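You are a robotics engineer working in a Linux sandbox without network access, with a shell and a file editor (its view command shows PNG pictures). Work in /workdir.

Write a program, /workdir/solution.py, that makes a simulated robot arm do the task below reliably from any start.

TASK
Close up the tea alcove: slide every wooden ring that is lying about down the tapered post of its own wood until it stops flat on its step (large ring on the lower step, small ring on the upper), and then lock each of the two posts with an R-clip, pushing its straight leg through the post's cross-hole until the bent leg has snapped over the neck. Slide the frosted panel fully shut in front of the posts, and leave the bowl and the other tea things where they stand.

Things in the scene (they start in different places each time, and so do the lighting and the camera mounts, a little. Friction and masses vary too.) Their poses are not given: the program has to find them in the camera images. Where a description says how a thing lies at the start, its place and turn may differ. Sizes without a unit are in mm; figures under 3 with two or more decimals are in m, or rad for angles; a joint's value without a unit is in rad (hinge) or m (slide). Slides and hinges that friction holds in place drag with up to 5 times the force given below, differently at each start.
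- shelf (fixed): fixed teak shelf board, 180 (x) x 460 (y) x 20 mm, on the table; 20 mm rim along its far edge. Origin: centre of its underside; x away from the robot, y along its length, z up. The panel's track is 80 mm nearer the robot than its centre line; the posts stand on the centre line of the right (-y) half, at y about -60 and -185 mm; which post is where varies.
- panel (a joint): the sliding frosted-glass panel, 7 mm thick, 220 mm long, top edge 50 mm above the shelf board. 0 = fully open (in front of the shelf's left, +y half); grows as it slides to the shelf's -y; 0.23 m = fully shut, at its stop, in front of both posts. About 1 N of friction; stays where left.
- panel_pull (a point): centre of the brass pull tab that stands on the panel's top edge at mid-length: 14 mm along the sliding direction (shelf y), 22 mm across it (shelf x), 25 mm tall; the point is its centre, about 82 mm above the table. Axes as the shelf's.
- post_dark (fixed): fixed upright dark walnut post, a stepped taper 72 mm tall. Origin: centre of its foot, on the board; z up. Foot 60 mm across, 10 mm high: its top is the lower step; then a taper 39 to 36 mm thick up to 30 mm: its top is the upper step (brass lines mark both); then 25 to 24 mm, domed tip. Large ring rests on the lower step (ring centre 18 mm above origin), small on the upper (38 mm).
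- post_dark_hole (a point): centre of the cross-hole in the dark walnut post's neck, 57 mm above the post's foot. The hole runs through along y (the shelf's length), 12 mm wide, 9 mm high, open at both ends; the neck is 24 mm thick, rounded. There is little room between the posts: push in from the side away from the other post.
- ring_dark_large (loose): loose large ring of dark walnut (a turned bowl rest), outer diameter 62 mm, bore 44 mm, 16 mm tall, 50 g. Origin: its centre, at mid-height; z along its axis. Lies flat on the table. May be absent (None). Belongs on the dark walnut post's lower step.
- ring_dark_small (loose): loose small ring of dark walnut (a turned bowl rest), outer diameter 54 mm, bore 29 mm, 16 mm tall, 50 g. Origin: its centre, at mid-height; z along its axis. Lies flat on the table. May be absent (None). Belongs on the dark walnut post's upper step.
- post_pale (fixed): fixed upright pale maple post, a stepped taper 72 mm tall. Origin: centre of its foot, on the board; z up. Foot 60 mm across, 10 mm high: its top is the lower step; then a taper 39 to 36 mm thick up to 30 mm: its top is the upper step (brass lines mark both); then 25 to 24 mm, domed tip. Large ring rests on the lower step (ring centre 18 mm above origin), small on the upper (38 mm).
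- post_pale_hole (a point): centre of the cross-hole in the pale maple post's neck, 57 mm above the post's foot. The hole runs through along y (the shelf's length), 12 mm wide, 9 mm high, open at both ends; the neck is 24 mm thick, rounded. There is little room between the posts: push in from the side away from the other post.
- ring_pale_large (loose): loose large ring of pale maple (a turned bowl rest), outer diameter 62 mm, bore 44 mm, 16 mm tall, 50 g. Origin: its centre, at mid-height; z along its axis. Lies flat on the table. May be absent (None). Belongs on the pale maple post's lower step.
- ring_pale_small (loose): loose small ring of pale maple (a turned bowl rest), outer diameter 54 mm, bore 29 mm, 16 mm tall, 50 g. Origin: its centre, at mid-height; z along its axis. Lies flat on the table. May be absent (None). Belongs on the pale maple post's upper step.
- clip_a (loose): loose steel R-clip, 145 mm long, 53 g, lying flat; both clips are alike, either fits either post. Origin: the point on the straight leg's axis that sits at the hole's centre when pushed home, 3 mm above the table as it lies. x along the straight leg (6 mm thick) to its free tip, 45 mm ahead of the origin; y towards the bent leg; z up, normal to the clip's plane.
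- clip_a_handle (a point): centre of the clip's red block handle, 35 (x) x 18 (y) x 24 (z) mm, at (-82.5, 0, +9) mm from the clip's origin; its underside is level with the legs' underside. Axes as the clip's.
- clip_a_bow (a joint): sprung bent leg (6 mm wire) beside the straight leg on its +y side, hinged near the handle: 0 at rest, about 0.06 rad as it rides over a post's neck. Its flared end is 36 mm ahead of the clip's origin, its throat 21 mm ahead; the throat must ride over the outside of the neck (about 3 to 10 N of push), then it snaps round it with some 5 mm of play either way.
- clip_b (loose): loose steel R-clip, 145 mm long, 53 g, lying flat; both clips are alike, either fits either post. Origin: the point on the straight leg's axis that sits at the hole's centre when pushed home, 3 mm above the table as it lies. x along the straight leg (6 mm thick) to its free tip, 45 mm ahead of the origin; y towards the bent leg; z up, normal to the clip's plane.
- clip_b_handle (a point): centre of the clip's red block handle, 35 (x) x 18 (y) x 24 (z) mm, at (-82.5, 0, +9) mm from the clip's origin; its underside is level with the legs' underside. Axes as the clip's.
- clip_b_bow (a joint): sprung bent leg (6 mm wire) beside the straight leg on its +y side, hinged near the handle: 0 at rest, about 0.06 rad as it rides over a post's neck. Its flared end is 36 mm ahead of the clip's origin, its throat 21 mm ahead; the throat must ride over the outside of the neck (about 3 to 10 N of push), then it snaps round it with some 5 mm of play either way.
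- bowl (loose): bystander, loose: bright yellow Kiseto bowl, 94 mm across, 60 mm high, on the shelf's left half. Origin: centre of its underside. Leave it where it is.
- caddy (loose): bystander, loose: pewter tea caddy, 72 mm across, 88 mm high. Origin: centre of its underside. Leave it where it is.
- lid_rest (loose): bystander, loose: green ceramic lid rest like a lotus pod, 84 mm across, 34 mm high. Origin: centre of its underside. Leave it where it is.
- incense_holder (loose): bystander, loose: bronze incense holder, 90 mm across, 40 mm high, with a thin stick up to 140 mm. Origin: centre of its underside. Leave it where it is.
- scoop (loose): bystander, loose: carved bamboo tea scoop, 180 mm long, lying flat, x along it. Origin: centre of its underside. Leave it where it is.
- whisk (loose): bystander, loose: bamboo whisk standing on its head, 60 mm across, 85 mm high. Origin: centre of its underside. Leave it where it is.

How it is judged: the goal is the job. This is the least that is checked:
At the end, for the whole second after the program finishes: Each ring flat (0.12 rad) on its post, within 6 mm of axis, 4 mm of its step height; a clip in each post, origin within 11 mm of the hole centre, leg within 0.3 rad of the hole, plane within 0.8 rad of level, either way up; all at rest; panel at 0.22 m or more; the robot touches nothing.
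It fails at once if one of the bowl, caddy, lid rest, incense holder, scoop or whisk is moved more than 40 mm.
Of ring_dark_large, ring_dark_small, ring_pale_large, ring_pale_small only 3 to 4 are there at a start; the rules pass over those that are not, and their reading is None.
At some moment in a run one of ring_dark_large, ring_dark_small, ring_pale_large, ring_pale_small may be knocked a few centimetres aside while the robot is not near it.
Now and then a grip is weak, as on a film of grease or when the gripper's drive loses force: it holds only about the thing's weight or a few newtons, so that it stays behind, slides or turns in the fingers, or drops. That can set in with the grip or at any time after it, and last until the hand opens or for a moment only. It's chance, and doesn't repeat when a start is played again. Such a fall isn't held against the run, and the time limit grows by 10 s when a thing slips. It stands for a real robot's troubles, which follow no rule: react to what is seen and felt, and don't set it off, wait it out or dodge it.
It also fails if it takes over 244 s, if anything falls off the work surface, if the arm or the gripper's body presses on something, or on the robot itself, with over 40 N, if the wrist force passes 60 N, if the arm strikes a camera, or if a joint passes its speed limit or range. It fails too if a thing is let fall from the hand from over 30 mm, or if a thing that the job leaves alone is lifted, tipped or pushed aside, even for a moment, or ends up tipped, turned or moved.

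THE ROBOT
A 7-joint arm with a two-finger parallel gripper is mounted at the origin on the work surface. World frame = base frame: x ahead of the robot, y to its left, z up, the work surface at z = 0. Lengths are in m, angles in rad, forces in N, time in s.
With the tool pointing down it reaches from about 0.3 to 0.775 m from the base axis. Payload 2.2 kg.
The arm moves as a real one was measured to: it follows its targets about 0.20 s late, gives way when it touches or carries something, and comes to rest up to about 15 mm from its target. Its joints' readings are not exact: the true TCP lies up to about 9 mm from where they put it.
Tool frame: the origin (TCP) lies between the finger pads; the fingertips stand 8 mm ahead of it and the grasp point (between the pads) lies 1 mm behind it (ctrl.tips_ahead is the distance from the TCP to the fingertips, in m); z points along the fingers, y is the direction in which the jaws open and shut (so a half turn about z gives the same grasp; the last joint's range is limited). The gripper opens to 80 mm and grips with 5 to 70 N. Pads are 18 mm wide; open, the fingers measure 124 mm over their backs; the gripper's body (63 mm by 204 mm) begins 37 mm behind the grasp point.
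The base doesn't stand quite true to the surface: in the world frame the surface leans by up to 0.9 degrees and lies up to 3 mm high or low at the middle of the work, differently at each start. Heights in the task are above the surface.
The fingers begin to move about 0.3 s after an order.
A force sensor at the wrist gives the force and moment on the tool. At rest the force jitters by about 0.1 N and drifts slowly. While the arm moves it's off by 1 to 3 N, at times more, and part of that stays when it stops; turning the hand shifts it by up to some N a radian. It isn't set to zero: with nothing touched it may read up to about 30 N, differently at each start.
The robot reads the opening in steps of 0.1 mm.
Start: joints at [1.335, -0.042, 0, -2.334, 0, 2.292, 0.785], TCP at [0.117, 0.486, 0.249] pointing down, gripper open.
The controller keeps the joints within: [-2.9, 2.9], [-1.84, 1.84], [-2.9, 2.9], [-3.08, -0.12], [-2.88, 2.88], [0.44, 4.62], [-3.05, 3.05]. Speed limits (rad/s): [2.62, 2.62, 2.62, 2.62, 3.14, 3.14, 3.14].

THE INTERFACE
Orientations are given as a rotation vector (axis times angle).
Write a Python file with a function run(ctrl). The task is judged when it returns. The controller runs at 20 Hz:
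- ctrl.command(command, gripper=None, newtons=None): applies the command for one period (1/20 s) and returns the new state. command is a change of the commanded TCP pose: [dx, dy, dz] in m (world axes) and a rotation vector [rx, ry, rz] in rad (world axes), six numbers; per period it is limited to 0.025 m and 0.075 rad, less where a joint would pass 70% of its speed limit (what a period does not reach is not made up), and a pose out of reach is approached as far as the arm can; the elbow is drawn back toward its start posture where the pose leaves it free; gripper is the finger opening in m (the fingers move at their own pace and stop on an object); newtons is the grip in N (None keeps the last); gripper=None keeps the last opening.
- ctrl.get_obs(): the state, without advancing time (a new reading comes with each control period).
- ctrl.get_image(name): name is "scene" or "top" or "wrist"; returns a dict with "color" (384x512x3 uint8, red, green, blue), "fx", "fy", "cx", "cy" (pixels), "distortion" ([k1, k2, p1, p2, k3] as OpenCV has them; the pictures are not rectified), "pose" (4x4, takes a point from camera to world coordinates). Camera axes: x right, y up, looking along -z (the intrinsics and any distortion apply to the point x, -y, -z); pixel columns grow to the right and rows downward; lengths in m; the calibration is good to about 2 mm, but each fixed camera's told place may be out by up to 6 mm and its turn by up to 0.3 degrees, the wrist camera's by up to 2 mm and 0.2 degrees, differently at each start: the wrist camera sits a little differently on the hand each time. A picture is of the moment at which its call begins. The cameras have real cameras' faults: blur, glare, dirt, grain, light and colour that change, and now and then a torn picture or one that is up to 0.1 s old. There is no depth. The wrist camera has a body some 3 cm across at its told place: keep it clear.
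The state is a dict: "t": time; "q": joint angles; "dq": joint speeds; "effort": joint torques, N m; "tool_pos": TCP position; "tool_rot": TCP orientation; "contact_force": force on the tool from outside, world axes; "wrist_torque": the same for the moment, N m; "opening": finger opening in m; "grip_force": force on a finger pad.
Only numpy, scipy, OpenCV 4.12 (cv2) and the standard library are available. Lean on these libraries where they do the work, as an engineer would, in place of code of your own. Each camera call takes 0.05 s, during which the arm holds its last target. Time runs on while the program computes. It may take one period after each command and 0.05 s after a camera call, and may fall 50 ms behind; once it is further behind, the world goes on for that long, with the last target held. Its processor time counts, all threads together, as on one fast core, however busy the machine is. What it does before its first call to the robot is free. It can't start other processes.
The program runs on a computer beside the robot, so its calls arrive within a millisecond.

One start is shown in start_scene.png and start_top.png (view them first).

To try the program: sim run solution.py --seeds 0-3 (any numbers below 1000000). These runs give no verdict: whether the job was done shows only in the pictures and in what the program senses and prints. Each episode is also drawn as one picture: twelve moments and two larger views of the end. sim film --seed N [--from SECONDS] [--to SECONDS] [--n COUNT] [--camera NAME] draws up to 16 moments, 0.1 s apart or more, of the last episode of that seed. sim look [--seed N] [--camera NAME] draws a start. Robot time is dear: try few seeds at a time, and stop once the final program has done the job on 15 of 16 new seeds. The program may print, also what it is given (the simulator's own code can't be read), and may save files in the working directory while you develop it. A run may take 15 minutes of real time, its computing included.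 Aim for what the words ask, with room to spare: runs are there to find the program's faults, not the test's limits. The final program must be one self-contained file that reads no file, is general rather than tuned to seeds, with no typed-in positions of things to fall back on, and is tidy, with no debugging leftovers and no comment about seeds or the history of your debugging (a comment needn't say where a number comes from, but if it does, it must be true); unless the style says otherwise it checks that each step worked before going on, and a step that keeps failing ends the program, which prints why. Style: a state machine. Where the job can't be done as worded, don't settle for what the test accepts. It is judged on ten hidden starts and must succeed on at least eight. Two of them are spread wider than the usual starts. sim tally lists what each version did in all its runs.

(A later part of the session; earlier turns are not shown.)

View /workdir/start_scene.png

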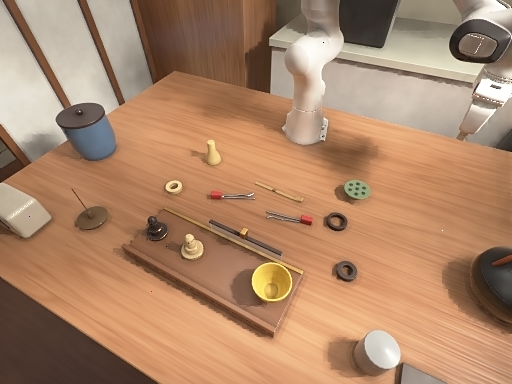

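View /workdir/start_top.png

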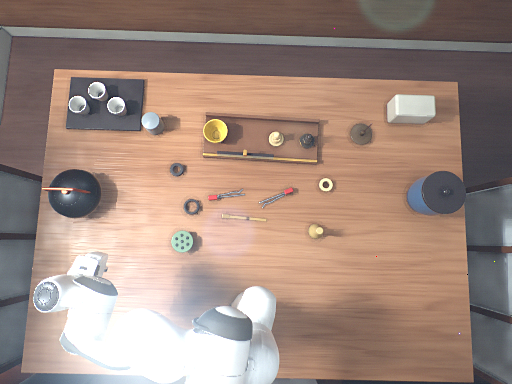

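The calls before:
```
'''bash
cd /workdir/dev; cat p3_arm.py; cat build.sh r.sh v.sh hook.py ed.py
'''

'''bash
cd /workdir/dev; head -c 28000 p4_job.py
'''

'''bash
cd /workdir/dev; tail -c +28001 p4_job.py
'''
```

```text
# ------------------------------------------------------------------ the arm

DT = .05
TURNED_OVER = np.diag([1., -1., -1.])
LINKS = [(0, .333, 0), (0, 0, -1), (0, .316, 1), (.0825, 0, 1), (-.0825, .384, -1), (0, 0, 1), (.088, 0, 1)]
SHOULDER_HEIGHT = .333
WRIST_OFFSET = (.088, .21)          # the wrist joint lies this far inside and above the TCP
ARM_LENGTH = .695                   # from shoulder to wrist joint, short of fully stretched
YAW_RANGE = 2.93                    # of the last joint, less a margin
# A rough model of how the arm gives way and sticks, from logged moves.
JOINT_STIFFNESS = np.array([30, 28, 48, 20, 38, 23, 9.])
TOOL_STIFFNESS = np.repeat([300, 11.], 3)
JOINT_FRICTION = np.array([.45, 1.1, .5, .75, 1.15, .62, .35])
FRICTION_RAMP = np.array([.008, .004, .008, .004, .02, .02, .02])    # joint error at which it is fully made up
FOLLOW = .28                        # share of its lag that the arm makes up in a period
BUMP_FORCE = 14


def jacobian(q, tcp):
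    frame, axes, origins = np.eye(4), [], []
    for (a, d, sa), c, s in zip(LINKS, np.cos(q), np.sin(q)):
        ca = 1 - abs(sa)
        frame = frame @ [[c, -s, 0, a], [s * ca, c * ca, -sa, -d * sa], [s * sa, c * sa, ca, d * ca], [0, 0, 0, 1]]
        axes.append(frame[:3, 2])
        origins.append(frame[:3, 3])
    return np.hstack([np.cross(axes, tcp - np.array(origins)), axes]).T


def gap(a, b):
    """The shift and the rotation vector that take pose b to pose a."""
    return np.r_[a[:3] - b[:3], Rotation.from_matrix(turn(a) @ turn(b).T).as_rotvec()]


def size_of(motion):
    return np.linalg.norm(motion * [1, 1, 1, .1, .1, .1])


def middle_yaw(pose):
    """The yaw at which the last joint is in the middle of its range."""
    return np.arctan2(pose[..., 1], pose[..., 0]) + np.pi / 4


def unwound(pose):
    """The same pose, with its yaw counted as the last joint has to turn."""
    pose = pose.copy()
    pose[..., 3] = middle_yaw(pose) + wrap(pose[..., 3] - middle_yaw(pose))
    return pose


def wrist_can_turn(pose):
    return abs(wrap(pose[..., 3] - middle_yaw(pose))) < YAW_RANGE


def beyond_reach(pose):
    wrist = place(pose, UP * WRIST_OFFSET[1])
    return max(0, np.hypot(np.linalg.norm(wrist[:2]) - WRIST_OFFSET[0], wrist[2] - SHOULDER_HEIGHT) - ARM_LENGTH)


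def attainable(pose):
    """The pose, drawn in and turned back as far as the arm needs."""
    pose = unwound(shifted(pose, -1.1 * beyond_reach(pose) * unit(pose[:3] * [1, 1, 0])))
    pose[3] = middle_yaw(pose) + np.clip(pose[3] - middle_yaw(pose), -YAW_RANGE, YAW_RANGE)
    return pose


def path_through(poses, speed=.45):
    """One pose per period along the waypoints, with the corners and the ends rounded."""
    poses = np.array(poses)
    steps = np.diff(poses, axis=0)
    times = np.max([np.linalg.norm(steps[:, :2], axis=1) / speed, abs(steps[:, 2]) / min(speed, .22),
                    np.linalg.norm(steps[:, 3:], axis=1) / 1.25,
                    abs(steps[:, 3] - np.diff(middle_yaw(poses))) / 1.6], axis=0)
    times = np.r_[0, np.cumsum(times + 1e-4)]
    window = np.hanning(11) / np.hanning(11).sum()
    ticks = np.arange(-8, times[-1] / DT + 10) * DT
    path = np.column_stack([np.convolve(np.interp(ticks, times, column), window, "valid") for column in poses.T])
    path[:, 3] = middle_yaw(path) + (path[:, 3] - middle_yaw(path)).clip(-YAW_RANGE - .03, YAW_RANGE + .03)
    return path


class Arm:
    """Makes the hand follow a reference pose in spite of the joints' friction."""

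    def __init__(self, ctrl):
        self.ctrl = ctrl
        self.wrenches = deque(maxlen=10)
        self.read(ctrl.get_obs())
        self.ref = self.previous = self.expected = self.pose
        self.integral, self.offset, self.drive = np.zeros(6), np.zeros(6), np.zeros(7)
        self.order = (None, None)
        self.held_width = self.touched = None
        hand = np.eye(4)
        hand[:3, :3], hand[:3, 3] = turn(self.pose), self.pose[:3]
        self.camera_mount = np.linalg.solve(hand, ctrl.get_image("wrist")["pose"])

    def read(self, obs):
        self.obs, self.opening = obs, obs["opening"]
        rotation = Rotation.from_rotvec(obs["tool_rot"]).as_matrix() @ TURNED_OVER
        self.pose = unwound(pose_of(obs["tool_pos"], *Rotation.from_matrix(rotation).as_euler("ZYX")))
        self.wrenches.append(np.r_[obs["contact_force"], obs["wrist_torque"]])
        self.jacobian = jacobian(obs["q"], self.pose[:3])
        self.velocity = self.jacobian @ obs["dq"]

    def step(self, ref):
        """One period.  The command is the reference plus an offset: an integral of the tracking
        error, what it takes to overcome each joint's friction, and some damping."""
        jac, stride, error = self.jacobian, gap(ref, self.ref), gap(self.expected, self.pose)
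        wanted = jac.T @ np.linalg.solve(jac @ jac.T + 1e-4 * np.eye(6), error + 2 * stride)
        self.drive += .5 * (np.clip(wanted / FRICTION_RAMP, -1, 1) - self.drive)
        stiffness = np.diag(JOINT_STIFFNESS) + jac.T @ (TOOL_STIFFNESS[:, None] * jac)
        friction = jac @ np.linalg.solve(stiffness, JOINT_FRICTION * self.drive)
        calm = 1 / (1 + (size_of(gap(ref, self.expected)) / .013) ** 2)
        self.integral *= .9 + .1 * calm
        self.integral += calm * np.r_[.1 * limit(error[:3], .005), .25 * limit(error[3:], .025)]
        damping = FOLLOW * gap(self.previous, self.expected) - self.velocity * DT
        change = stride + self.integral + 1.13 * friction + 2.2 * damping - self.offset
        change = np.r_[limit(change[:3], .0245), limit(change[3:], .074)]
        self.offset += change - stride
        self.read(self.ctrl.command(change, *self.order))
        self.previous, self.ref = self.ref, ref
        self.expected = self.expected + FOLLOW * (self.previous - self.expected)
        if self.held_width and self.opening < self.held_width - .004:
            self.held_width = None
            raise GripLost("it slipped out of the fingers")

    def halt(self):
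        """Stop where the hand is, and stop pressing."""
        self.step(np.r_[self.pose[:3], self.ref[3:]])
        self.previous = self.expected = self.ref

    def follow(self, path):
        for ref in path:
            usual = np.mean(self.wrenches, 0)[:3]
            self.step(ref)
            if np.linalg.norm(self.wrenches[-1][:3] - usual) > BUMP_FORCE:
                self.halt()
                raise StepFailed("the hand bumped into something")

    def move(self, *poses, speed=.45):
        self.follow(path_through([self.ref, *map(unwound, poses)], speed))

    def settle(self, within=.003, patience=1.2):
        """Wait, clear of everything, until the hand is at its reference and all but still."""
        for tick in range(round(3 * patience / DT)):
            error = size_of(gap(self.ref, self.pose))
            if (error < within and size_of(self.velocity) < 4 * within) or (tick * DT > patience and error < 2 * within):
                break
            self.step(self.ref)
        # A large integral stands for commands that the controller has cut short: keep it from fading.
        lost = self.integral - np.r_[limit(self.integral[:3], .008), limit(self.integral[3:], .05)]
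        self.integral, self.offset = self.integral - lost, self.offset - lost

    def feel(self, goal, speed, force, give=0., lever=None, rest=None):
        """Go straight to the goal unless something resists with this force; returns whether it did.

        give (m/s per N) lets sideways forces bend the path.  For a touch at the end of a
        lever, the moment counts as well, as it is the steadier reading.
        """
        start, goal = self.ref, unwound(goal)
        ahead, length = unit(goal[:3] - start[:3]), np.linalg.norm(goal[:3] - start[:3])
        rest = np.mean(list(self.wrenches)[-4:], 0) if rest is None else rest
        bend, integral = np.zeros(3), self.integral.copy()
        for tick in range(1, int((length / speed + 1.2) / DT)):
            self.step(shifted(start + (goal - start) * min(1, tick * speed * DT / length), bend))
            wrench = self.wrenches[-1] - rest
            resistance = -wrench[:3] @ ahead
            if lever is not None:
                arm = np.cross(lever, -ahead)
                resistance = (resistance + 2 * wrench[3:] @ arm / (arm @ arm)) / 3
            if resistance > force:
                self.touched = self.pose
                self.integral += ahead @ (integral - self.integral)[:3] * np.r_[ahead, 0, 0, 0]
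                self.halt()
                return True
            sideways = wrench[:3] - (wrench[:3] @ ahead) * ahead
            bend = limit(bend + give * DT * (sideways - limit(sideways, 1.)), .007)
            if (goal - self.pose)[:3] @ ahead < .0008:
                break
        return False

    def fingers(self, opening, newtons=None, wait=True):
        self.order, self.held_width = (opening, newtons), None
        for tick in range(36 * wait):
            before = self.opening
            self.step(self.ref)
            if abs(self.opening - opening) < .002 or (tick > 8 and abs(self.opening - before) < .0002):
                return

    def look(self):
        self.settle()
        view = View(self.ctrl, "wrist")
        self.read(self.ctrl.get_obs())
        return view

    def look_in_hand(self):
        """A wrist view in the hand's own frame, with only the fingers masked."""
        view = View(self.ctrl, "wrist", self.camera_mount)
        view.valid[5:-5, 5:-5] = 1
        for side in (-1, 1):
            view.hide(finger_points(self.opening - .001, side))
        self.read(self.ctrl.get_obs())
        return view


cd /workdir/dev
cat p0_head.py p1_vision.py p2_survey.py p3_arm.py p4_job.py > all.py
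cat all.py hook.py > trial.py
grep -v '^ *DBG(' all.py > ../solution.py
bash /workdir/dev/build.sh; cd /workdir
sim run ${2:-dev/trial.py} --seeds $1 | tee dev/last.txt | grep -v '^  printed'
python3 - <<'P'
import re,shutil,os
for s,k in re.findall(r'seed (\d+): (?:(?!\nseed ).)*?key (\d+)',open('/workdir/dev/last.txt').read(),re.S):
    for e in('txt','pkl'):
        f=f'/workdir/dev/data/run_{k}.{e}'
        if os.path.exists(f):shutil.move(f,f'/workdir/dev/data/s{s}.{e}')
P
for s in $@; do echo == $s; tail -n +9 /workdir/dev/data/s$s.txt | grep -v -E "^STATE|^room|^grasped|^clips"; done

# ---- dev hook
import pickle,traceback
np.set_printoptions(precision=4,suppress=True,linewidth=200,legacy='1.25')
_FITS=[];_LOG=[];_VIEWS=[];_TXT=[];_ST=['']
def DBG(*a):
    a=[round(float(x),4) if isinstance(x,(float,np.floating)) else x for x in a]
    if a[0]=='STATE':_ST[0]=a[1]
    _TXT.append(' '.join(map(str,a)))
_print=print
def print(*a): _print(*a);_TXT.append('!! '+' '.join(map(str,a)))
_fit=fit
def fit(view,shape,start,sigma,reaches=(5,3,2)):
    p,q=_fit(view,shape,start,sigma,reaches)
    px,_=drawn(view,shape.outline(local(p,view.eye)),p)
    _FITS.append((view.idx,px,q,_ST[0],_LOG[-1][0]));return p,q
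_vi=View.__init__
def _init(s,ctrl,name,pose=None):
    _vi(s,ctrl,name,pose);s.idx=len(_VIEWS);_VIEWS.append(dict(color=s.colour,eye=s.eye,lens=s.lens,matrix=s.matrix,name=name,state=_ST[0],t=_LOG[-1][0] if _LOG else 0))
View.__init__=_init
_step=Arm.step
def _st(s,ref):
    try:_step(s,ref)
    finally:_LOG.append((s.obs['t'],_ST[0],s.ref,s.pose,s.expected,s.wrenches[-1],s.opening,s.obs['grip_force'],s.obs['q'],s.integral.copy()))
Arm.step=_st
_run=run
def run(ctrl):
    key=int(abs(ctrl.get_image('top')['pose'][:3].sum())*1e4);_print('key',key)
    try:_run(ctrl)
    except Exception: print(traceback.format_exc())
    finally:
        open(f'dev/data/run_{key}.txt','w').write('\n'.join(_TXT)+'\n')
        pickle.dump((_FITS,_LOG,_VIEWS),open(f'dev/data/run_{key}.pkl','wb'))
def sub(f,*pairs):
    s=open(f).read()
    for a,b in zip(pairs[::2],pairs[1::2]):
        if isinstance(a,tuple):
            i=s.index(a[0]);j=s.index(a[1],i);s=s[:i]+b+s[j:]
        else:
            assert a in s,a
            s=s.replace(a,b)
    open(f,'w').write(s)
```

```text
# ------------------------------------------------------------------ the job

class State(Enum):
    SURVEY = auto()
    CHOOSE = auto()
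    MEASURE_POST = auto()
    SIGHT_RING = auto()
    CARRY_RING = auto()
    LOWER_RING = auto()
    CHECK_RING = auto()
    SIGHT_CLIP = auto()
    SHIFT_CLIP = auto()
    CARRY_CLIP = auto()
    TOUCH_POST = auto()
    THREAD_CLIP = auto()
    SNAP_CLIP = auto()
    CHECK_CLIP = auto()
    REGRIP_CLIP = auto()
    GRASP = auto()
    RECOVER = auto()
    PUT_BACK = auto()
    SEARCH = auto()
    SHUT_PANEL = auto()
    DONE = auto()


MAX_FAILURES = 5
ROOM = .012                                     # the clearance the hand should have
RING_GRASP_HEIGHT = .012                        # of the TCP above a ring's underside
CLIP_GRASP = pose_of([.004, 0, .006])           # the hand on a clip's handle, camera towards the tip
CLIP_OPENING = .042
TOUCH_SAG = .0005                               # how far the leg gives before a touch is felt
# How far the clip's origin is short of home ...
TIP_OVER_POST = -.038
TIP_BEFORE_HOLE = -.066
TIP_IN_HOLE = -.040


def survey_poses(radius=.47):
    """High wrist-camera views that sweep the arm's reach from left to right."""
    return [pose_of([radius + .04 * (y == 0), y, .38], 0, -.27) for y in (.33, 0, -.33)]


class Job:
    """Each state is the method of the same name; it returns the next state or raises StepFailed."""

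    def __init__(self, ctrl):
        self.ctrl, self.arm = ctrl, Arm(ctrl)
        self.scene = None
        self.thing = self.post = None           # the ring or clip being dealt with, and where it goes
        self.obstacles = None                   # everything but that thing
        self.grasp_pose = self.opening = self.after_grasp = None
        self.held = None                        # the thing's pose in the hand's frame
        self.posture = None                     # the clip's angles to the hole
        self.hole = None                        # the hole's pose, corrected by touch for the present grip
        self.threaded = False
        self.blocked_yaws = []                  # at which a finger has landed on something
        self.failures = Counter()

    def run(self):
        state = State.SURVEY
        while state is not State.DONE:
            try:
                DBG('STATE',state.name,round(self.arm.obs['t'],1))
                state = getattr(self, state.name.lower())()
            except StepFailed as failure:
                print(f"{self.arm.obs['t']:.1f} s, {state.name}: {failure}")
                self.failures[state, self.thing] += 1
                if self.failures[state, self.thing] >= MAX_FAILURES:
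                    print(f"Giving up: {state.name} keeps failing ({failure}).")
                    return
                state = State.RECOVER if isinstance(failure, GripLost) else failure.resume or state
        print(f"Done after {self.arm.obs['t']:.1f} s: rings seated, posts locked, panel shut.")

    def tries(self, state):
        return self.failures[state, self.thing]

    # -------------------------------------------------------------- getting about

    def load_points(self):
        points = hand_points(max(self.arm.opening, self.arm.order[0] or 0), .015)
        return np.vstack([points, place(self.held, self.thing.body)]) if self.arm.held_width else points

    def travel(self, goal, via=None, rise=.03):
        """Go to the goal by the lowest path that keeps clear of everything."""
        start, goal, points = self.arm.ref, unwound(goal), self.load_points()
        stops = [start, goal] if via is None else [start, unwound(via), goal]
        at_ends = self.obstacles.room([start, goal], points) - .002
        for height in min(start[2], goal[2]) + rise + np.array([0, .02, .04, .06, .08, .11, .15, .2]):
            path = path_through([start, *[at_height(stop, max(stop[2], height)) for stop in stops], goal])
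            from_ends = np.linalg.norm((path[:, None] - [start, goal]) * [1, 1, 0, .1, 0, 0], axis=2)
            needed = np.minimum(ROOM + .008, (at_ends + .2 * from_ends).min(1))
            if (self.obstacles.room(path, points) >= needed).all():
                break
        self.arm.follow(path)

    def look_from(self, pose):
        """A wrist view from this pose, or from as little above it as is clear."""
        poses = np.array([attainable(raised) for raised in around(pose, z=np.arange(0, .16, .01))])
        clear = self.obstacles.room(poses, self.load_points()) > ROOM
        self.travel(poses[clear.argmax() if clear.any() else -1], rise=.03 if self.arm.ref[2] < .06 else 0)
        return self.arm.look()

    def in_front_of(self, goal):
        """A low waypoint off the shelf, so that a load spends little time above it; None if not needed."""
        shelf = self.scene.shelf
        if local(shelf, self.arm.ref[:3])[0] > -.10 and apart(self.arm.ref, goal) < .2:
            return None
        return pose_of(place(shelf, [-.17, local(shelf, goal[:3])[1], 0]), goal[3])

    # -------------------------------------------------------------- planning the work

    def survey(self):
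        views = [View(self.ctrl, name) for name in ("top", "scene")]
        poses = survey_poses(.47 + .03 * self.tries(State.SURVEY))
        for pose in poses if self.arm.pose[1] > 0 else poses[::-1]:
            self.arm.move(pose)
            self.arm.settle(.006)
            views.append(View(self.ctrl, "wrist"))
        self.scene = Scene(views)
        return State.CHOOSE

    def choose(self):
        """All rings first, the large before the small; then the clips; then the panel."""
        scene, self.thing, self.threaded, self.blocked_yaws = self.scene, None, False, []
        self.obstacles = scene.obstacles()
        for self.post in (scene.outer, scene.inner):
            if not self.post.measured:
                return State.MEASURE_POST
            rings = sorted((ring for ring in scene.rings if ring.wood == self.post.wood), key=lambda r: -r.width)
            if rings:
                self.thing = rings[0]
                return State.SIGHT_RING
        for self.post in (scene.inner, scene.outer):
            if not self.post.locked:
                self.thing = min(scene.clips, key=self.clip_effort)
                return State.SIGHT_CLIP
        return State.SHUT_PANEL

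    def measure_post(self):
        """Look from low down, with the hand turned as it will be when it works there."""
        post, scene = self.post, self.scene
        shape = post_shape(post.wood)

        def sight(view, shape, guess, depth=.006):
            start = best_pose(view, shape, around(guess, x=spread(.016, .001), y=spread(.016, .001)))
            start = best_pose(view, shape, around(start, x=spread(.002, .001), y=spread(.002, .001), z=spread(1.5 * depth, .003)))
            return fit(view, shape, start, [.004, .004, depth, 0, 0, 0])

        to_holder, holder = None, pose_of([*scene.things["incense holder"], 0])
        behind, aside, _ = local(post.pose, holder[:3])
        if -.21 < behind < 0 and abs(aside) < .14:
            view = self.look_from(compose(post.pose, pose_of([-.055, -CAMERA_SPOT[1], .2], pitch=.1)))
            seen, post_quality = sight(view, shape, post.pose)
            holder, quality = sight(view, HOLDER, at_height(holder, seen[2] - BOARD_TOP), depth=.0005)
            to_holder = (holder - seen)[:2] if min(quality, post_quality) > .35 else None
            DBG('holder',post_quality,quality,to_holder,scene.things["incense holder"]-post.pose[:2])
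        back = .052 + .01 * self.tries(State.MEASURE_POST)
        pose, quality = sight(self.look_from(compose(post.pose, pose_of([-back, -CAMERA_SPOT[1], .075]))), shape, post.pose)
        DBG('post',post.wood,pose[:3],pose[:3]-post.pose[:3],quality)
        if quality < .48 - .05 * self.tries(State.MEASURE_POST):
            raise StepFailed(f"the {post.wood} post is not clearly seen")
        post.pose, post.measured = pose, True
        if to_holder is not None:
            scene.things["incense holder"] = pose[:2] + to_holder
        if all(p.measured for p in scene.posts):
            yaw = scene.shelf[3]
            scene.inner.pose[3], scene.outer.pose[3] = yaw - np.pi / 2, yaw + np.pi / 2
        return State.CARRY_RING if self.arm.held_width else State.CHOOSE

    # -------------------------------------------------------------- taking hold, and mishaps

    def grasp(self):
        """Come down round the thing, touch the surface to learn its height, rise a little and close."""
        arm, thing, grasp = self.arm, self.thing, self.grasp_pose
        again = State.SIGHT_RING if isinstance(thing, Ring) else State.SIGHT_CLIP
        perched = isinstance(thing, Ring) and apart(thing.pose, self.post.pose) < .03
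        arm.fingers(self.opening, wait=False)
        self.travel(shifted(grasp, UP * .018), rise=.02)
        arm.settle()
        if perched:
            arm.feel(grasp, .03, 4)
        else:
            floor = place(thing.pose, thing.body)[:, 2].min()
            if abs(wrap(grasp[3] - thing.pose[3]) % np.pi - np.pi / 2) < .5 and isinstance(thing, Clip):
                floor += 2 * LEG_RADIUS                 # one finger comes down on the legs
            slack = place(grasp, hand_points(self.opening))[:, 2].min() - floor
            touched = arm.feel(shifted(grasp, -UP * (slack + .014)), .04, 4)
            higher = (arm.touched[2] if touched else arm.pose[2]) + slack - grasp[2]
            DBG('higher',touched,higher,slack)
            if higher > .0125:
                self.blocked_yaws.append(grasp[3])
                arm.move(shifted(arm.ref, UP * .03))
                raise StepFailed("a finger landed on something", again)
            thing.pose = shifted(thing.pose, UP * higher)
            arm.move(shifted(grasp, UP * higher), speed=.1)
            arm.settle(.0015, .4)
        arm.fingers(0, 40 if isinstance(thing, Ring) else 60)
        widths = (thing.width, HANDLE_SIZE[0]) if self.after_grasp is State.SHIFT_CLIP else (thing.width,)
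        if min(abs(arm.opening - width) for width in widths) > .004:
            closed = arm.opening
            arm.fingers(self.opening)
            raise StepFailed(f"the fingers closed to {closed * 1000:.0f} mm", again)
        arm.held_width = arm.opening
        self.held = compose(invert(arm.pose), thing.pose)
        DBG('grasped',arm.opening,self.held)
        self.held[1], self.held[5] = 0, 0        # the jaws centre it and square it up
        self.held[3] = 0 if isinstance(thing, Ring) else np.pi / 2 * round(self.held[3] / (np.pi / 2))
        if perched:
            arm.move(at_height(arm.ref, self.post.pose[2] + POST_TOP + .025), speed=.06)
        return self.after_grasp

    def measure_grip(self):
        """Update how the thing sits in the fingers; returns whether that is fit to work with."""
        view, shape, is_ring = self.arm.look_in_hand(), self.thing.shape, isinstance(self.thing, Ring)
        if is_ring:
            sigma = [.004, .002, .0015, 0, .02, .003]
            near = around(self.held, x=spread(.008, .001), y=spread(.003, .001), z=spread(.004, .002))
        else:
            sigma = [.004, .002, .0007, .015, .01, .005]
            near = around(self.held, x=spread(.008, .001), y=spread(.003, .001), yaw=spread(.02, .01))
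        pose, quality = fit(view, shape, best_pose(view, shape, near), sigma)
        DBG('grip',pose,quality)
        if quality < .68:                       # it may have slid or turned between the pads
            tilts = np.r_[-1:-.2:.1, -.2:.3:.05, .3:1.5:.1]
            others = []
            for band in np.array_split(tilts, 5):
                far = around(pose * [0, 1, 0, 1, 0, 0], x=spread(.024, .002), z=self.held[2] + np.arange(-.012, .005, .003),
                             pitch=band)
                others.append(best_pose(view, shape, far))
            other = max(others, key=lambda candidate: support(view, shape, candidate)[0])
            other, other_quality = fit(view, shape, other, [.004, .002, .003, .005, .06, .005], (8, 5, 3, 2))
            DBG('grip far',other,other_quality)
            if other_quality > quality + .1:
                pose, quality = other, other_quality
        if quality < .25:
            if not is_ring:
                self.held[4] = 1.2              # out of sight, a clip must be hanging down
            return False
        self.held = pose
        if is_ring:
            return abs(pose[0]) < .012 and abs(pose[4]) < .3 and pose[2] > -.022
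        return -.016 < pose[0] < .008 and abs(pose[4]) < .12 and pose[2] > -.014

    def recover(self):
        """After a slip the thing may be on its post, still between the fingertips, or lying somewhere."""
        arm, thing = self.arm, self.thing
        lost_at = compose(arm.pose, self.held)
        if self.threaded:
            return State.CHECK_CLIP
        if isinstance(thing, Ring) and apart(lost_at, self.post.pose) < .02:
            return State.CHECK_RING
        arm.halt()
        arm.fingers(0)
        if arm.opening > .004 and arm.pose[2] > thing.pose[2] + .03:
            arm.held_width = arm.opening
            self.measure_grip()
            return State.PUT_BACK
        thing.pose = lost_at
        return State.SEARCH

    def set_down(self, pose, newtons, level):
        """Lower the thing to this pose and let go.  level is how it will sit in the hand once it lies flat."""
        arm = self.arm
        hand = compose(pose, invert(level))
        first = place(self.held, self.thing.body)[:, 2].argmin()          # the point that lands first
        droop = place(hand, place(level, self.thing.body[first])) - place(hand, place(self.held, self.thing.body[first]))
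        above = shifted(hand, droop * [1, 1, droop[2] > 0] + UP * .012)
        self.travel(above)
        arm.order = (0, newtons)
        arm.settle(.005)
        if not arm.feel(shifted(hand, UP * .004), .06, 9):
            arm.feel(shifted(hand, -UP * .012), .03, 4)
        self.thing.pose = pose
        arm.fingers(min(.08, arm.opening + .024))

    def put_back(self):
        """Put a thing that has shifted in the fingers where it lay; a light grip lets it level itself."""
        self.set_down(self.thing.pose * [1, 1, 1, 1, 0, 0], 5, self.held * [1, 1, 1, 1, 0, 0])
        return State.SIGHT_RING if isinstance(self.thing, Ring) else State.SIGHT_CLIP

    def search(self):
        """Find a thing that is not where it was: first near there, then all over the table."""
        thing, scene, arm = self.thing, self.scene, self.arm
        arm.fingers(.08, wait=False)
        shelf, is_ring = scene.shelf_cells(), isinstance(thing, Ring)
        others = [t.cells(0) for t in scene.rings + scene.clips if type(t) is type(thing) and t is not thing]
        others += [cells_near(post.pose, .035) for post in scene.posts if is_ring]
        others += [cells_near(place(post.pose, HANDLE_CENTRE), .03) for post in scene.posts if post.locked]
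        allowed = WORKSPACE & ~np.any(others, 0)
        above = pose_of([*limit(thing.pose[:2], .68), .27], arm.ref[3], -.2)
        above = compose(above, pose_of([-.06, 0, 0]))
        wide = sorted(survey_poses(.52) + survey_poses(.38), key=lambda pose: apart(pose, thing.pose))
        for pose in [above] + wide:
            views, found = [self.look_from(pose)], []
            for z, where in ((0., allowed & ~shelf), (BOARD_TOP, allowed & shelf)):
                if is_ring:
                    found += [(scores[thing.wood, thing.size] - RING_SCORE, spot)
                              for spot, scores in ring_candidates(views, where, z, 3)
                              if max(scores, key=scores.get) == (thing.wood, thing.size)]
                else:
                    found += [(score - CLIP_SCORE, clip.pose) for score, clip in find_clips(views, where, 1, z)]
            margin, spot = max(found, key=lambda item: item[0], default=(0, None))
            DBG('search',margin,spot)
            if margin > 0:
                thing.pose = spot
                return State.SIGHT_RING if is_ring else State.SIGHT_CLIP
        if is_ring and not thing.confirmed and len(scene.rings + scene.seated) > 3:
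            scene.rings.remove(thing)           # a false find of the survey
            return State.CHOOSE
        raise StepFailed("it is nowhere to be seen", State.CHECK_RING if is_ring else State.CHECK_CLIP)

    # -------------------------------------------------------------- rings

    def ring_grasp(self):
        """Of the yaws that leave the hand room, the one that needs least turning."""
        grasps = unwound(around(pose_of(self.thing.pose[:3] + UP * RING_GRASP_HEIGHT), yaw=spread(np.pi, .1)))
        grasps = grasps[abs(grasps[:, 3] - middle_yaw(grasps)) < YAW_RANGE - .2]
        room = self.obstacles.room(grasps, hand_points(.08))
        turning = abs(grasps[:, 3] - self.arm.ref[3]) + abs(grasps[:, 3] - unwound(self.post.pose)[3])
        blocked = sum(abs(np.sin(grasps[:, 3] - yaw)) < .5 for yaw in self.blocked_yaws)
        best = np.argmax(np.minimum(room, .025) - .0015 * turning - .015 * blocked)
        DBG('room',room[best],grasps[best,3])
        if room[best] < 0:
            raise StepFailed("there is no room for the hand at the ring")
        return grasps[best]

    def sight_ring(self):
        ring = self.thing
        self.arm.fingers(.08, wait=False)
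        self.obstacles = self.scene.obstacles(without=ring)
        view = self.look_from(compose(self.ring_grasp(), pose_of([-.02, -.01, .095])))
        start = best_pose(view, ring.shape, around(ring.pose, x=spread(.015, .001), y=spread(.015, .001)))
        pose, quality = fit(view, ring.shape, start, [.004, .004, .008, 0, 0, 0], (6, 4, 2))
        DBG('ring',ring.wood,ring.size,pose[:3],pose[:3]-ring.pose[:3],quality)
        if quality < .7:
            starts = [around(pose_of([*xy, ring.pose[2]]), x=spread(.009, .001), y=spread(.009, .001)) for _, xy in
                      peaks_of(circle_map([view], ring.pose[2] + RING_HEIGHT, RING_RADII[ring.size]), cells_near(ring.pose, .09), 2)]
            fits = [fit(view, ring.shape, best_pose(view, ring.shape, poses), [.004, .004, .008, 0, .1, .1], (8, 6, 4, 2))
                    for poses in starts]
            pose, quality = max(fits + [(pose, quality)], key=lambda item: item[1])
            DBG('ring wide',pose,quality)
        if quality - wrong_wood(ring.wood, paleness([view], ring.size, pose)) < .5:
            raise StepFailed(f"the {ring.wood} {ring.size} ring is not where it was", State.SEARCH)
        moved, ring.pose, ring.confirmed = apart(pose, ring.pose), pose, True
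        if moved > .025:
            return State.SIGHT_RING
        self.grasp_pose, self.opening, self.after_grasp = self.ring_grasp(), .08, State.CARRY_RING
        return State.GRASP

    def hand_for_ring(self, height, aside=(0, 0)):
        """The hand pose that holds the ring level on its post's axis, its underside this far above the foot."""
        return compose(compose(self.post.pose, pose_of([*aside, height])), invert(self.held * [1, 1, 1, 0, 1, 0]))

    def carry_ring(self):
        """Stop just short of the post, where the camera sees the ring against bare board."""
        goal = self.hand_for_ring(POST_TOP + .015, (-.04, 0))
        self.travel(goal, self.in_front_of(goal))
        self.arm.settle(.008)
        if not self.measure_grip():
            raise StepFailed("the ring has shifted in the fingers", State.PUT_BACK)
        return State.LOWER_RING

    def lower_ring(self):
        """Take the ring down its post, to its step or until the palm nears the post's tip."""
        arm, step = self.arm, RING_STEP[self.thing.size]
        aside = [(0, 0), (0, 0), (.003, 0), (-.002, .003), (-.002, -.003)][self.tries(State.LOWER_RING)]
        above = self.hand_for_ring(POST_TOP + .009, aside)
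        arm.move(shifted(above, UP * .005), above, speed=.15)
        arm.settle(.0015)
        seat = self.hand_for_ring(step, aside)
        palm = self.post.pose[2] + POST_TOP - BODY_BEHIND + .003
        lowest = max(seat[2], palm)
        blocked = arm.feel(at_height(seat, max(seat[2] - .004, palm)), .04, 6, give=.004)
        DBG('lowered',blocked,arm.pose[2]-lowest,arm.pose[:2]-seat[:2])
        if blocked and arm.touched[2] > lowest + .005:
            arm.move(at_height(arm.ref, above[2] + .005), speed=.1)
            bare = self.post.wood not in self.scene.seated
            raise StepFailed("the ring caught on the post", State.MEASURE_POST if bare else State.CARRY_RING)
        arm.fingers(min(.08, self.thing.width + .016))
        return State.CHECK_RING

    def check_ring(self):
        ring, post, arm = self.thing, self.post, self.arm
        arm.fingers(.08, wait=arm.opening < ring.width)
        over = compose(post.pose, pose_of([.012 * (self.tries(State.CHECK_RING) % 3), 0, .11]))
        if apart(arm.ref, post.pose) < .03:
            arm.move(at_height(arm.ref, over[2] - .02), over)
        view = self.look_from(over)
        view.valid[5:-5, 5:-5] = 1
        for side in (-1, 1):
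            view.hide(place(arm.pose, finger_points(arm.opening - .002, side)))
        view.hide(place(post.pose, np.vstack([circle(12) * .012 + UP * z for z in (.046, .068)])))
        seat = shifted(post.pose, UP * RING_STEP[ring.size])
        seated = support(view, ring.shape, around(seat, x=spread(.004, .001), y=spread(.004, .001), z=spread(.003, .003))).max()
        perches = around(seat, x=spread(.009, .0015), y=spread(.009, .0015), z=np.arange(.012, .045, .004))
        perch, perched = fit(view, ring.shape, best_pose(view, ring.shape, perches), [.003, .003, .003, 0, .15, .15], (8, 5, 3, 2))
        DBG('seated',seated,perched,perch-seat)
        if perched > max(seated + .1, .45) and perch[2] > seat[2] + .008:
            self.grasp_pose = pose_of([*perch[:2], max(perch[2] + RING_GRASP_HEIGHT, post.pose[2] + .038)], post.pose[3])
            ring.pose, self.opening, self.after_grasp = perch, .08, State.CARRY_RING
            raise StepFailed("the ring sits too high on the post", State.GRASP)
        if seated < .52 - .03 * self.tries(State.CHECK_RING):
            raise StepFailed("the ring is not on its step", State.SEARCH)
        self.scene.rings.remove(ring)
        self.scene.seated.append(ring.wood)
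        return State.CHOOSE

    # -------------------------------------------------------------- clips

    def working_grasp(self, clip_pose, obstacles):
        """A grasp the clip can be pushed home with, or None.  If the last joint cannot turn
        far enough, the hand comes down a little askew and the jaws turn the clip."""
        for skew in (0, .07, -.07, .14, -.14, .2, -.2):
            turned = clip_pose + pose_of([0, 0, 0], skew)
            grasp = compose(turned, CLIP_GRASP)
            if (wrist_can_turn(grasp) and obstacles.room(grasp, hand_points(CLIP_OPENING))[0] > ROOM
                    and (skew == 0 or obstacles.room(turned, CLIP.body)[0] > .008)):
                return grasp
        return None

    def clip_effort(self, clip):
        grasp = self.working_grasp(clip.pose, self.scene.obstacles(without=clip))
        if grasp is None:
            return 20
        return abs(unwound(grasp)[3] - unwound(self.post.pose)[3]) + 3 * apart(grasp, self.post.pose)

    def any_grasp(self):
        """The roomiest way to get hold of the handle, by its sides or its ends, and the opening for it."""
        options = []
        for quarter, skew, pitch, roll in product(range(4), (0, -.2, .2), (0, -.3, .3), (0, -.15, .15)):
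            opening = CLIP_OPENING + .018 * (quarter % 2)
            grasp = compose(self.thing.pose, pose_of([0, 0, .008], quarter * np.pi / 2 + skew, pitch, roll))
            if wrist_can_turn(grasp):
                room = self.obstacles.room(grasp, hand_points(opening, .015))[0]
                awkward = .02 * abs(skew) + .012 * abs(pitch) + .04 * abs(roll) + .001 * abs(unwound(grasp)[3] - self.arm.ref[3])
                options.append((min(room, .02) - awkward, room, grasp, opening))
        _, room, grasp, opening = max(options, key=lambda option: option[0])
        DBG('any grasp',room,compose(invert(self.thing.pose),grasp))
        if room < .002:
            raise StepFailed("there is no room for the hand at the clip")
        return grasp, opening

    def sight_clip(self):
        clip = self.thing
        self.threaded = False
        self.obstacles = self.scene.obstacles(without=clip)
        self.arm.fingers(CLIP_OPENING, wait=False)
        view = self.look_from(compose(clip.pose * [1, 1, 1, 1, 0, 0], pose_of([.04, -.01, .13])))
        start = best_pose(view, CLIP, around(clip.pose, x=spread(.015, .002), y=spread(.015, .002), yaw=spread(.12, .03)))
        pose, quality = fit(view, CLIP, start, [.004, .004, .008, .05, .01, .01], (6, 4, 2))
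        DBG('clip',pose,pose-clip.pose,quality)
        if quality < .55:
            leaning = around(start, x=spread(.004, .002), y=spread(.004, .002), yaw=spread(.06, .03), pitch=spread(.3, .1), roll=spread(.6, .3))
            pose, quality = max((pose, quality), fit(view, CLIP, best_pose(view, CLIP, leaning), [.004, .004, .01, .05, .1, .2], (6, 4, 2)),
                                key=lambda item: item[1])
            DBG('clip wide',pose,quality)
        if quality < .35:
            raise StepFailed("the clip is not where it was", State.SEARCH)
        clip.pose = pose
        self.grasp_pose, self.opening, self.after_grasp = self.working_grasp(pose, self.obstacles), CLIP_OPENING, State.CARRY_CLIP
        if self.grasp_pose is None:
            (self.grasp_pose, self.opening), self.after_grasp = self.any_grasp(), State.SHIFT_CLIP
        return State.GRASP

    def shift_clip(self):
        """Move a clip that is hemmed in to the nearest spot where it can be taken up properly."""
        height = self.thing.pose[2] if self.thing.pose[2] < .025 else HANDLE_SIZE[2] / 2
        lying = pose_of([*self.thing.pose[:2], height], self.thing.pose[3])
        spots = around(lying, x=spread(.2, .02), y=spread(.2, .02), yaw=spread(1.2, .3))
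        spots = spots[np.argsort(np.linalg.norm((spots - lying) * [1, 1, 0, .12, 0, 0], axis=1))]
        reach = np.linalg.norm(spots[:, :2], axis=1)
        spots = spots[(reach > .36) & (reach < .7) & (abs(wrap(spots[:, 3] - middle_yaw(spots))) < YAW_RANGE - .1)]
        spots = spots[self.obstacles.room(spots, CLIP.body[::3]) > .012]
        next_hand = place(CLIP_GRASP, hand_points(CLIP_OPENING, .015))
        this_hand = local(self.held, hand_points(self.opening, .015))
        for spot in spots:
            if (self.obstacles.room(spot, next_hand)[0] > ROOM + .008 and self.obstacles.room(spot, this_hand)[0] > ROOM
                    and wrist_can_turn(compose(spot, invert(self.held)))):
                DBG('shift',spot-lying)
                self.set_down(spot, 60, self.held)
                return State.SIGHT_CLIP
        raise StepFailed("there is no free spot for the clip", State.PUT_BACK)

    def hand_for_clip(self, along, up=0., left=0., posture=None):
        """The hand pose that puts the clip's origin this far along the hole.  The posture's
        angles turn the clip about a point just inside the hole's mouth."""
        angles = self.posture if posture is None else posture
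        pivot = compose(self.hole, pose_of([-.005, left, up], *angles))
        return compose(compose(pivot, pose_of(HANDLE_CENTRE + [along + .005, 0, 0])), invert(self.held))

    def choose_posture(self):
        """Go in square if that is within reach and clear of the incense stick; otherwise
        use as little as will do of the play that the leg has in the hole."""
        points = np.vstack([hand_points(self.thing.width + .004, .005), place(self.held, CLIP.body)])
        stick, top = self.scene.things["incense holder"], STICK_TOP + self.post.pose[2] - BOARD_TOP
        postures = sorted(product((0, -.08, .08, -.16, .16), (0, .035, .07), (0,
```

```text
-.1, .1, -.2, .2, -.3, .3)),
                          key=lambda angles: np.linalg.norm(np.array(angles) / [.16, .07, .3]))
        options = []
        for posture in postures:
            hands = line(*(unwound(self.hand_for_clip(along, posture=posture)) for along in (TIP_BEFORE_HOLE, .003)), .006)
            world = points @ turn(hands[0]).T + hands[:, None, :3]
            room = np.hypot(np.linalg.norm(world[..., :2] - stick, axis=2), np.maximum(world[..., 2] - top, 0)).min()
            options.append((min(room - ROOM, 0) - .5 * beyond_reach(hands[0]), posture, room))
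            if options[-1][0] == 0:
                break
        DBG('posture',max(options, key=lambda option: option[0]),options[0])
        return max(options, key=lambda option: option[0])[1]

    def carry_clip(self):
        self.hole = shifted(self.post.pose, UP * HOLE_HEIGHT)
        self.posture = self.choose_posture()
        goal = self.hand_for_clip(TIP_OVER_POST, .04)
        via = self.in_front_of(goal)
        if via is not None:
            self.travel(at_height(via, .075 + .01 * self.tries(State.CARRY_CLIP)))
            self.arm.settle(.02)
            if not self.measure_grip():
                raise StepFailed("the clip has shifted in the fingers", State.PUT_BACK)
        self.travel(self.hand_for_clip(TIP_OVER_POST, .04), rise=0)
        self.arm.settle(.008)
        if not self.measure_grip():
            raise StepFailed("the clip has shifted in the fingers", State.PUT_BACK)
        return State.TOUCH_POST

    def touch_post(self):
        """Touch the post's flat top with the straight leg: that tells how high the hole is for this grip."""
        arm, top = self.arm, POST_TOP + LEG_RADIUS - HOLE_HEIGHT
        self.posture = self.choose_posture()
        arm.move(self.hand_for_clip(TIP_OVER_POST, top + .017), speed=.1)
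        arm.settle(.0015)
        lever = turn(arm.pose) @ place(self.held, CLIP.tip)
        if not arm.feel(self.hand_for_clip(TIP_OVER_POST, top - .016), .015, .9, lever=lever):
            raise StepFailed("the leg missed the post's top", State.CARRY_CLIP)
        leg = place(self.held, [-TIP_OVER_POST, 0, 0] - HANDLE_CENTRE)
        lift = (place(arm.touched, leg) - place(self.hand_for_clip(TIP_OVER_POST, top), leg))[2] + TOUCH_SAG
        # The post's height is known to a few mm; any more than that is the clip's slope.
        self.hole = self.hole + pose_of(UP * lift, pitch=-(lift - np.clip(lift, -.002, .002)) / leg[0])
        DBG('hole lift',lift)
        if abs(lift) > .014:
            arm.move(shifted(arm.ref, UP * .02))
            raise StepFailed("the leg touched at the wrong height", State.CARRY_CLIP)
        arm.move(self.hand_for_clip(TIP_OVER_POST, top + .004), self.hand_for_clip(TIP_BEFORE_HOLE, top + .004),
                 self.hand_for_clip(TIP_BEFORE_HOLE, .004), speed=.08)
        return State.THREAD_CLIP

    def thread_clip(self):
        arm = self.arm
        left = (0, .002, -.002, .004, -.004)[self.tries(State.THREAD_CLIP)]
        for up in (0, .002, -.002):
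            arm.move(self.hand_for_clip(TIP_BEFORE_HOLE, up, left), speed=.08)
            arm.settle(.001)
            blocked = arm.feel(self.hand_for_clip(TIP_IN_HOLE, up, left), .02, 4, give=.003)
            before = self.held
            self.measure_grip()
            DBG('thread',blocked,up,self.progress(),local(self.post.pose,place(compose(arm.pose,self.held),CLIP.tip)))
            if self.progress() > TIP_IN_HOLE - .006:
                self.threaded, self.held = True, np.r_[self.held[0], before[1:]]
                return State.SNAP_CLIP
            shifted_in_hand = abs(self.held[0] - before[0]) > .003 or abs(self.held[4] - before[4]) > .04
            if shifted_in_hand:
                break
            self.held = before
        arm.move(compose(arm.ref, pose_of([-max(0, self.progress() - TIP_BEFORE_HOLE), 0, 0])), speed=.05)
        arm.move(shifted(arm.ref, UP * .04))
        raise StepFailed("the leg did not find the hole", State.PUT_BACK if shifted_in_hand else State.CARRY_CLIP)

    def progress(self, clip_pose=None):
        """How far the clip's origin is past home, along the hole."""
        clip_pose = compose(self.arm.pose, self.held) if clip_pose is None else clip_pose
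        return local(self.post.pose, place(clip_pose, -HANDLE_CENTRE))[0]

    def snap_clip(self):
        """Push on along the leg until the bow has ridden over the neck, and let go."""
        arm = self.arm
        ahead = turn(compose(arm.ref, self.held))[:, 0]
        blocked = arm.feel(shifted(arm.ref, ahead * (.001 - self.progress(compose(arm.ref, self.held)))), .025, 22, give=.002)
        DBG('snap',blocked,self.progress())
        arm.fingers(.032)
        return State.CHECK_CLIP

    def check_clip(self):
        arm, post = self.arm, self.post
        arm.fingers(.032, wait=arm.opening < .025)
        over = compose(post.pose, pose_of([-.065 - .01 * (self.tries(State.CHECK_CLIP) % 3), -.01, .15]))
        if self.threaded:
            arm.move(shifted(arm.ref, UP * .04), over)
        view = self.look_from(over)
        hole = shifted(post.pose, UP * HOLE_HEIGHT)
        beside = cells_in(post.pose, (-.14, -.06), (-.04, .04))
        _, xy = peaks_of(red_map(view, hole[2]), beside, 1)[0]
        heading = np.arctan2(hole[1] - xy[1], hole[0] - xy[0])
        poses = around(pose_of([*xy, hole[2] - .004], heading, -.16), x=spread(.0045, .0015), y=spread(.0045, .0015),
                       yaw=spread(.075, .015), roll=(-.7, -.4, 0))
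        pose, quality = fit(view, CLIP, best_pose(view, CLIP, poses), [.004, .004, .003, .05, .03, .25], (6, 4, 2))
        origin = local(hole, place(pose, -HANDLE_CENTRE))
        DBG('check clip',origin,wrap(pose[3:]-hole[3:]),quality)
        if quality < .3 or np.hypot(*origin[1:]) > .012:
            self.threaded = False
            raise StepFailed("the clip is not in the hole", State.SEARCH)
        if origin[0] < -.007:
            self.thing.pose, self.threaded = pose, True
            raise StepFailed(f"the clip is {-origin[0] * 1000:.0f} mm short of home", State.REGRIP_CLIP)
        self.scene.clips.remove(self.thing)
        post.locked = True
        return State.CHOOSE

    def regrip_clip(self):
        """Take hold again of a clip that hangs part of the way in."""
        arm, clip = self.arm, self.thing
        grasp = compose(clip.pose * [1, 1, 1, 1, 1, 0], CLIP_GRASP)
        arm.fingers(CLIP_OPENING, wait=False)
        arm.move(shifted(grasp, UP * .06), shifted(grasp, UP * .022))
        arm.settle()
        if arm.feel(grasp, .04, 4):
            raise StepFailed("a finger landed on the clip", State.CHECK_CLIP)
        arm.fingers(0, 60)
        if abs(arm.opening - clip.width) > .004:
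            arm.fingers(CLIP_OPENING)
            raise StepFailed("the fingers missed the handle", State.CHECK_CLIP)
        arm.held_width, self.held = arm.opening, invert(CLIP_GRASP)
        self.measure_grip()
        arm.move(self.hand_for_clip(self.progress()), speed=.03)
        return State.SNAP_CLIP

    # -------------------------------------------------------------- the panel

    def pull_pose(self, slide):
        """The hand astride the pull tab, jaws along the track, fingertips just above the panel."""
        lift = self.scene.inner.pose[2] - BOARD_TOP
        return compose(self.scene.shelf, pose_of([TRACK_X, PULL_OPEN_Y - slide, PULL_TOP + lift - .007]))

    def sight_pull(self):
        view = self.look_from(compose(self.pull_pose(self.scene.slide), pose_of([-.035, -CAMERA_SPOT[1], .09])))
        slide, contrast = find_pull([view], shifted(self.scene.shelf, UP * (self.scene.inner.pose[2] - BOARD_TOP)))
        DBG('pull',slide,contrast)
        if contrast < .1:
            raise StepFailed("the pull tab is not to be seen")
        return slide

    def shut_panel(self):
        """Push the tab with the inside of one finger until the panel meets its stop."""
        arm, scene, opening = self.arm, self.scene, .044
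        arm.fingers(opening, wait=False)
        scene.slide = self.sight_pull()
        astride = self.pull_pose(scene.slide)
        arm.move(shifted(astride, UP * .04), shifted(astride, UP * .022))
        arm.settle()
        if arm.feel(astride, .05, 5):
            arm.move(shifted(astride, UP * .05))
            raise StepFailed("a finger landed on the panel")
        lead = (opening - .014) / 2
        rest = np.mean(arm.wrenches, 0)
        stopped = (scene.slide < PANEL_TRAVEL - .03 and arm.feel(self.pull_pose(PANEL_TRAVEL + lead - .015), .08, 14)
                   or arm.feel(self.pull_pose(PANEL_TRAVEL + lead + .02), .02, 11, rest=rest))
        scene.slide = PULL_OPEN_Y - local(scene.shelf, arm.pose[:3])[1] - lead
        DBG('panel',stopped,scene.slide)
        clear = self.pull_pose(scene.slide + .004)
        arm.move(clear, shifted(clear, UP * .05), speed=.15)
        self.obstacles = scene.obstacles()
        seen = self.sight_pull()
        if not stopped or min(seen, scene.slide) < PANEL_TRAVEL - .008:
            raise StepFailed(f"the panel stands at {seen * 1000:.0f} mm")
        return State.DONE


def run(ctrl):
    Job(ctrl).run()
```

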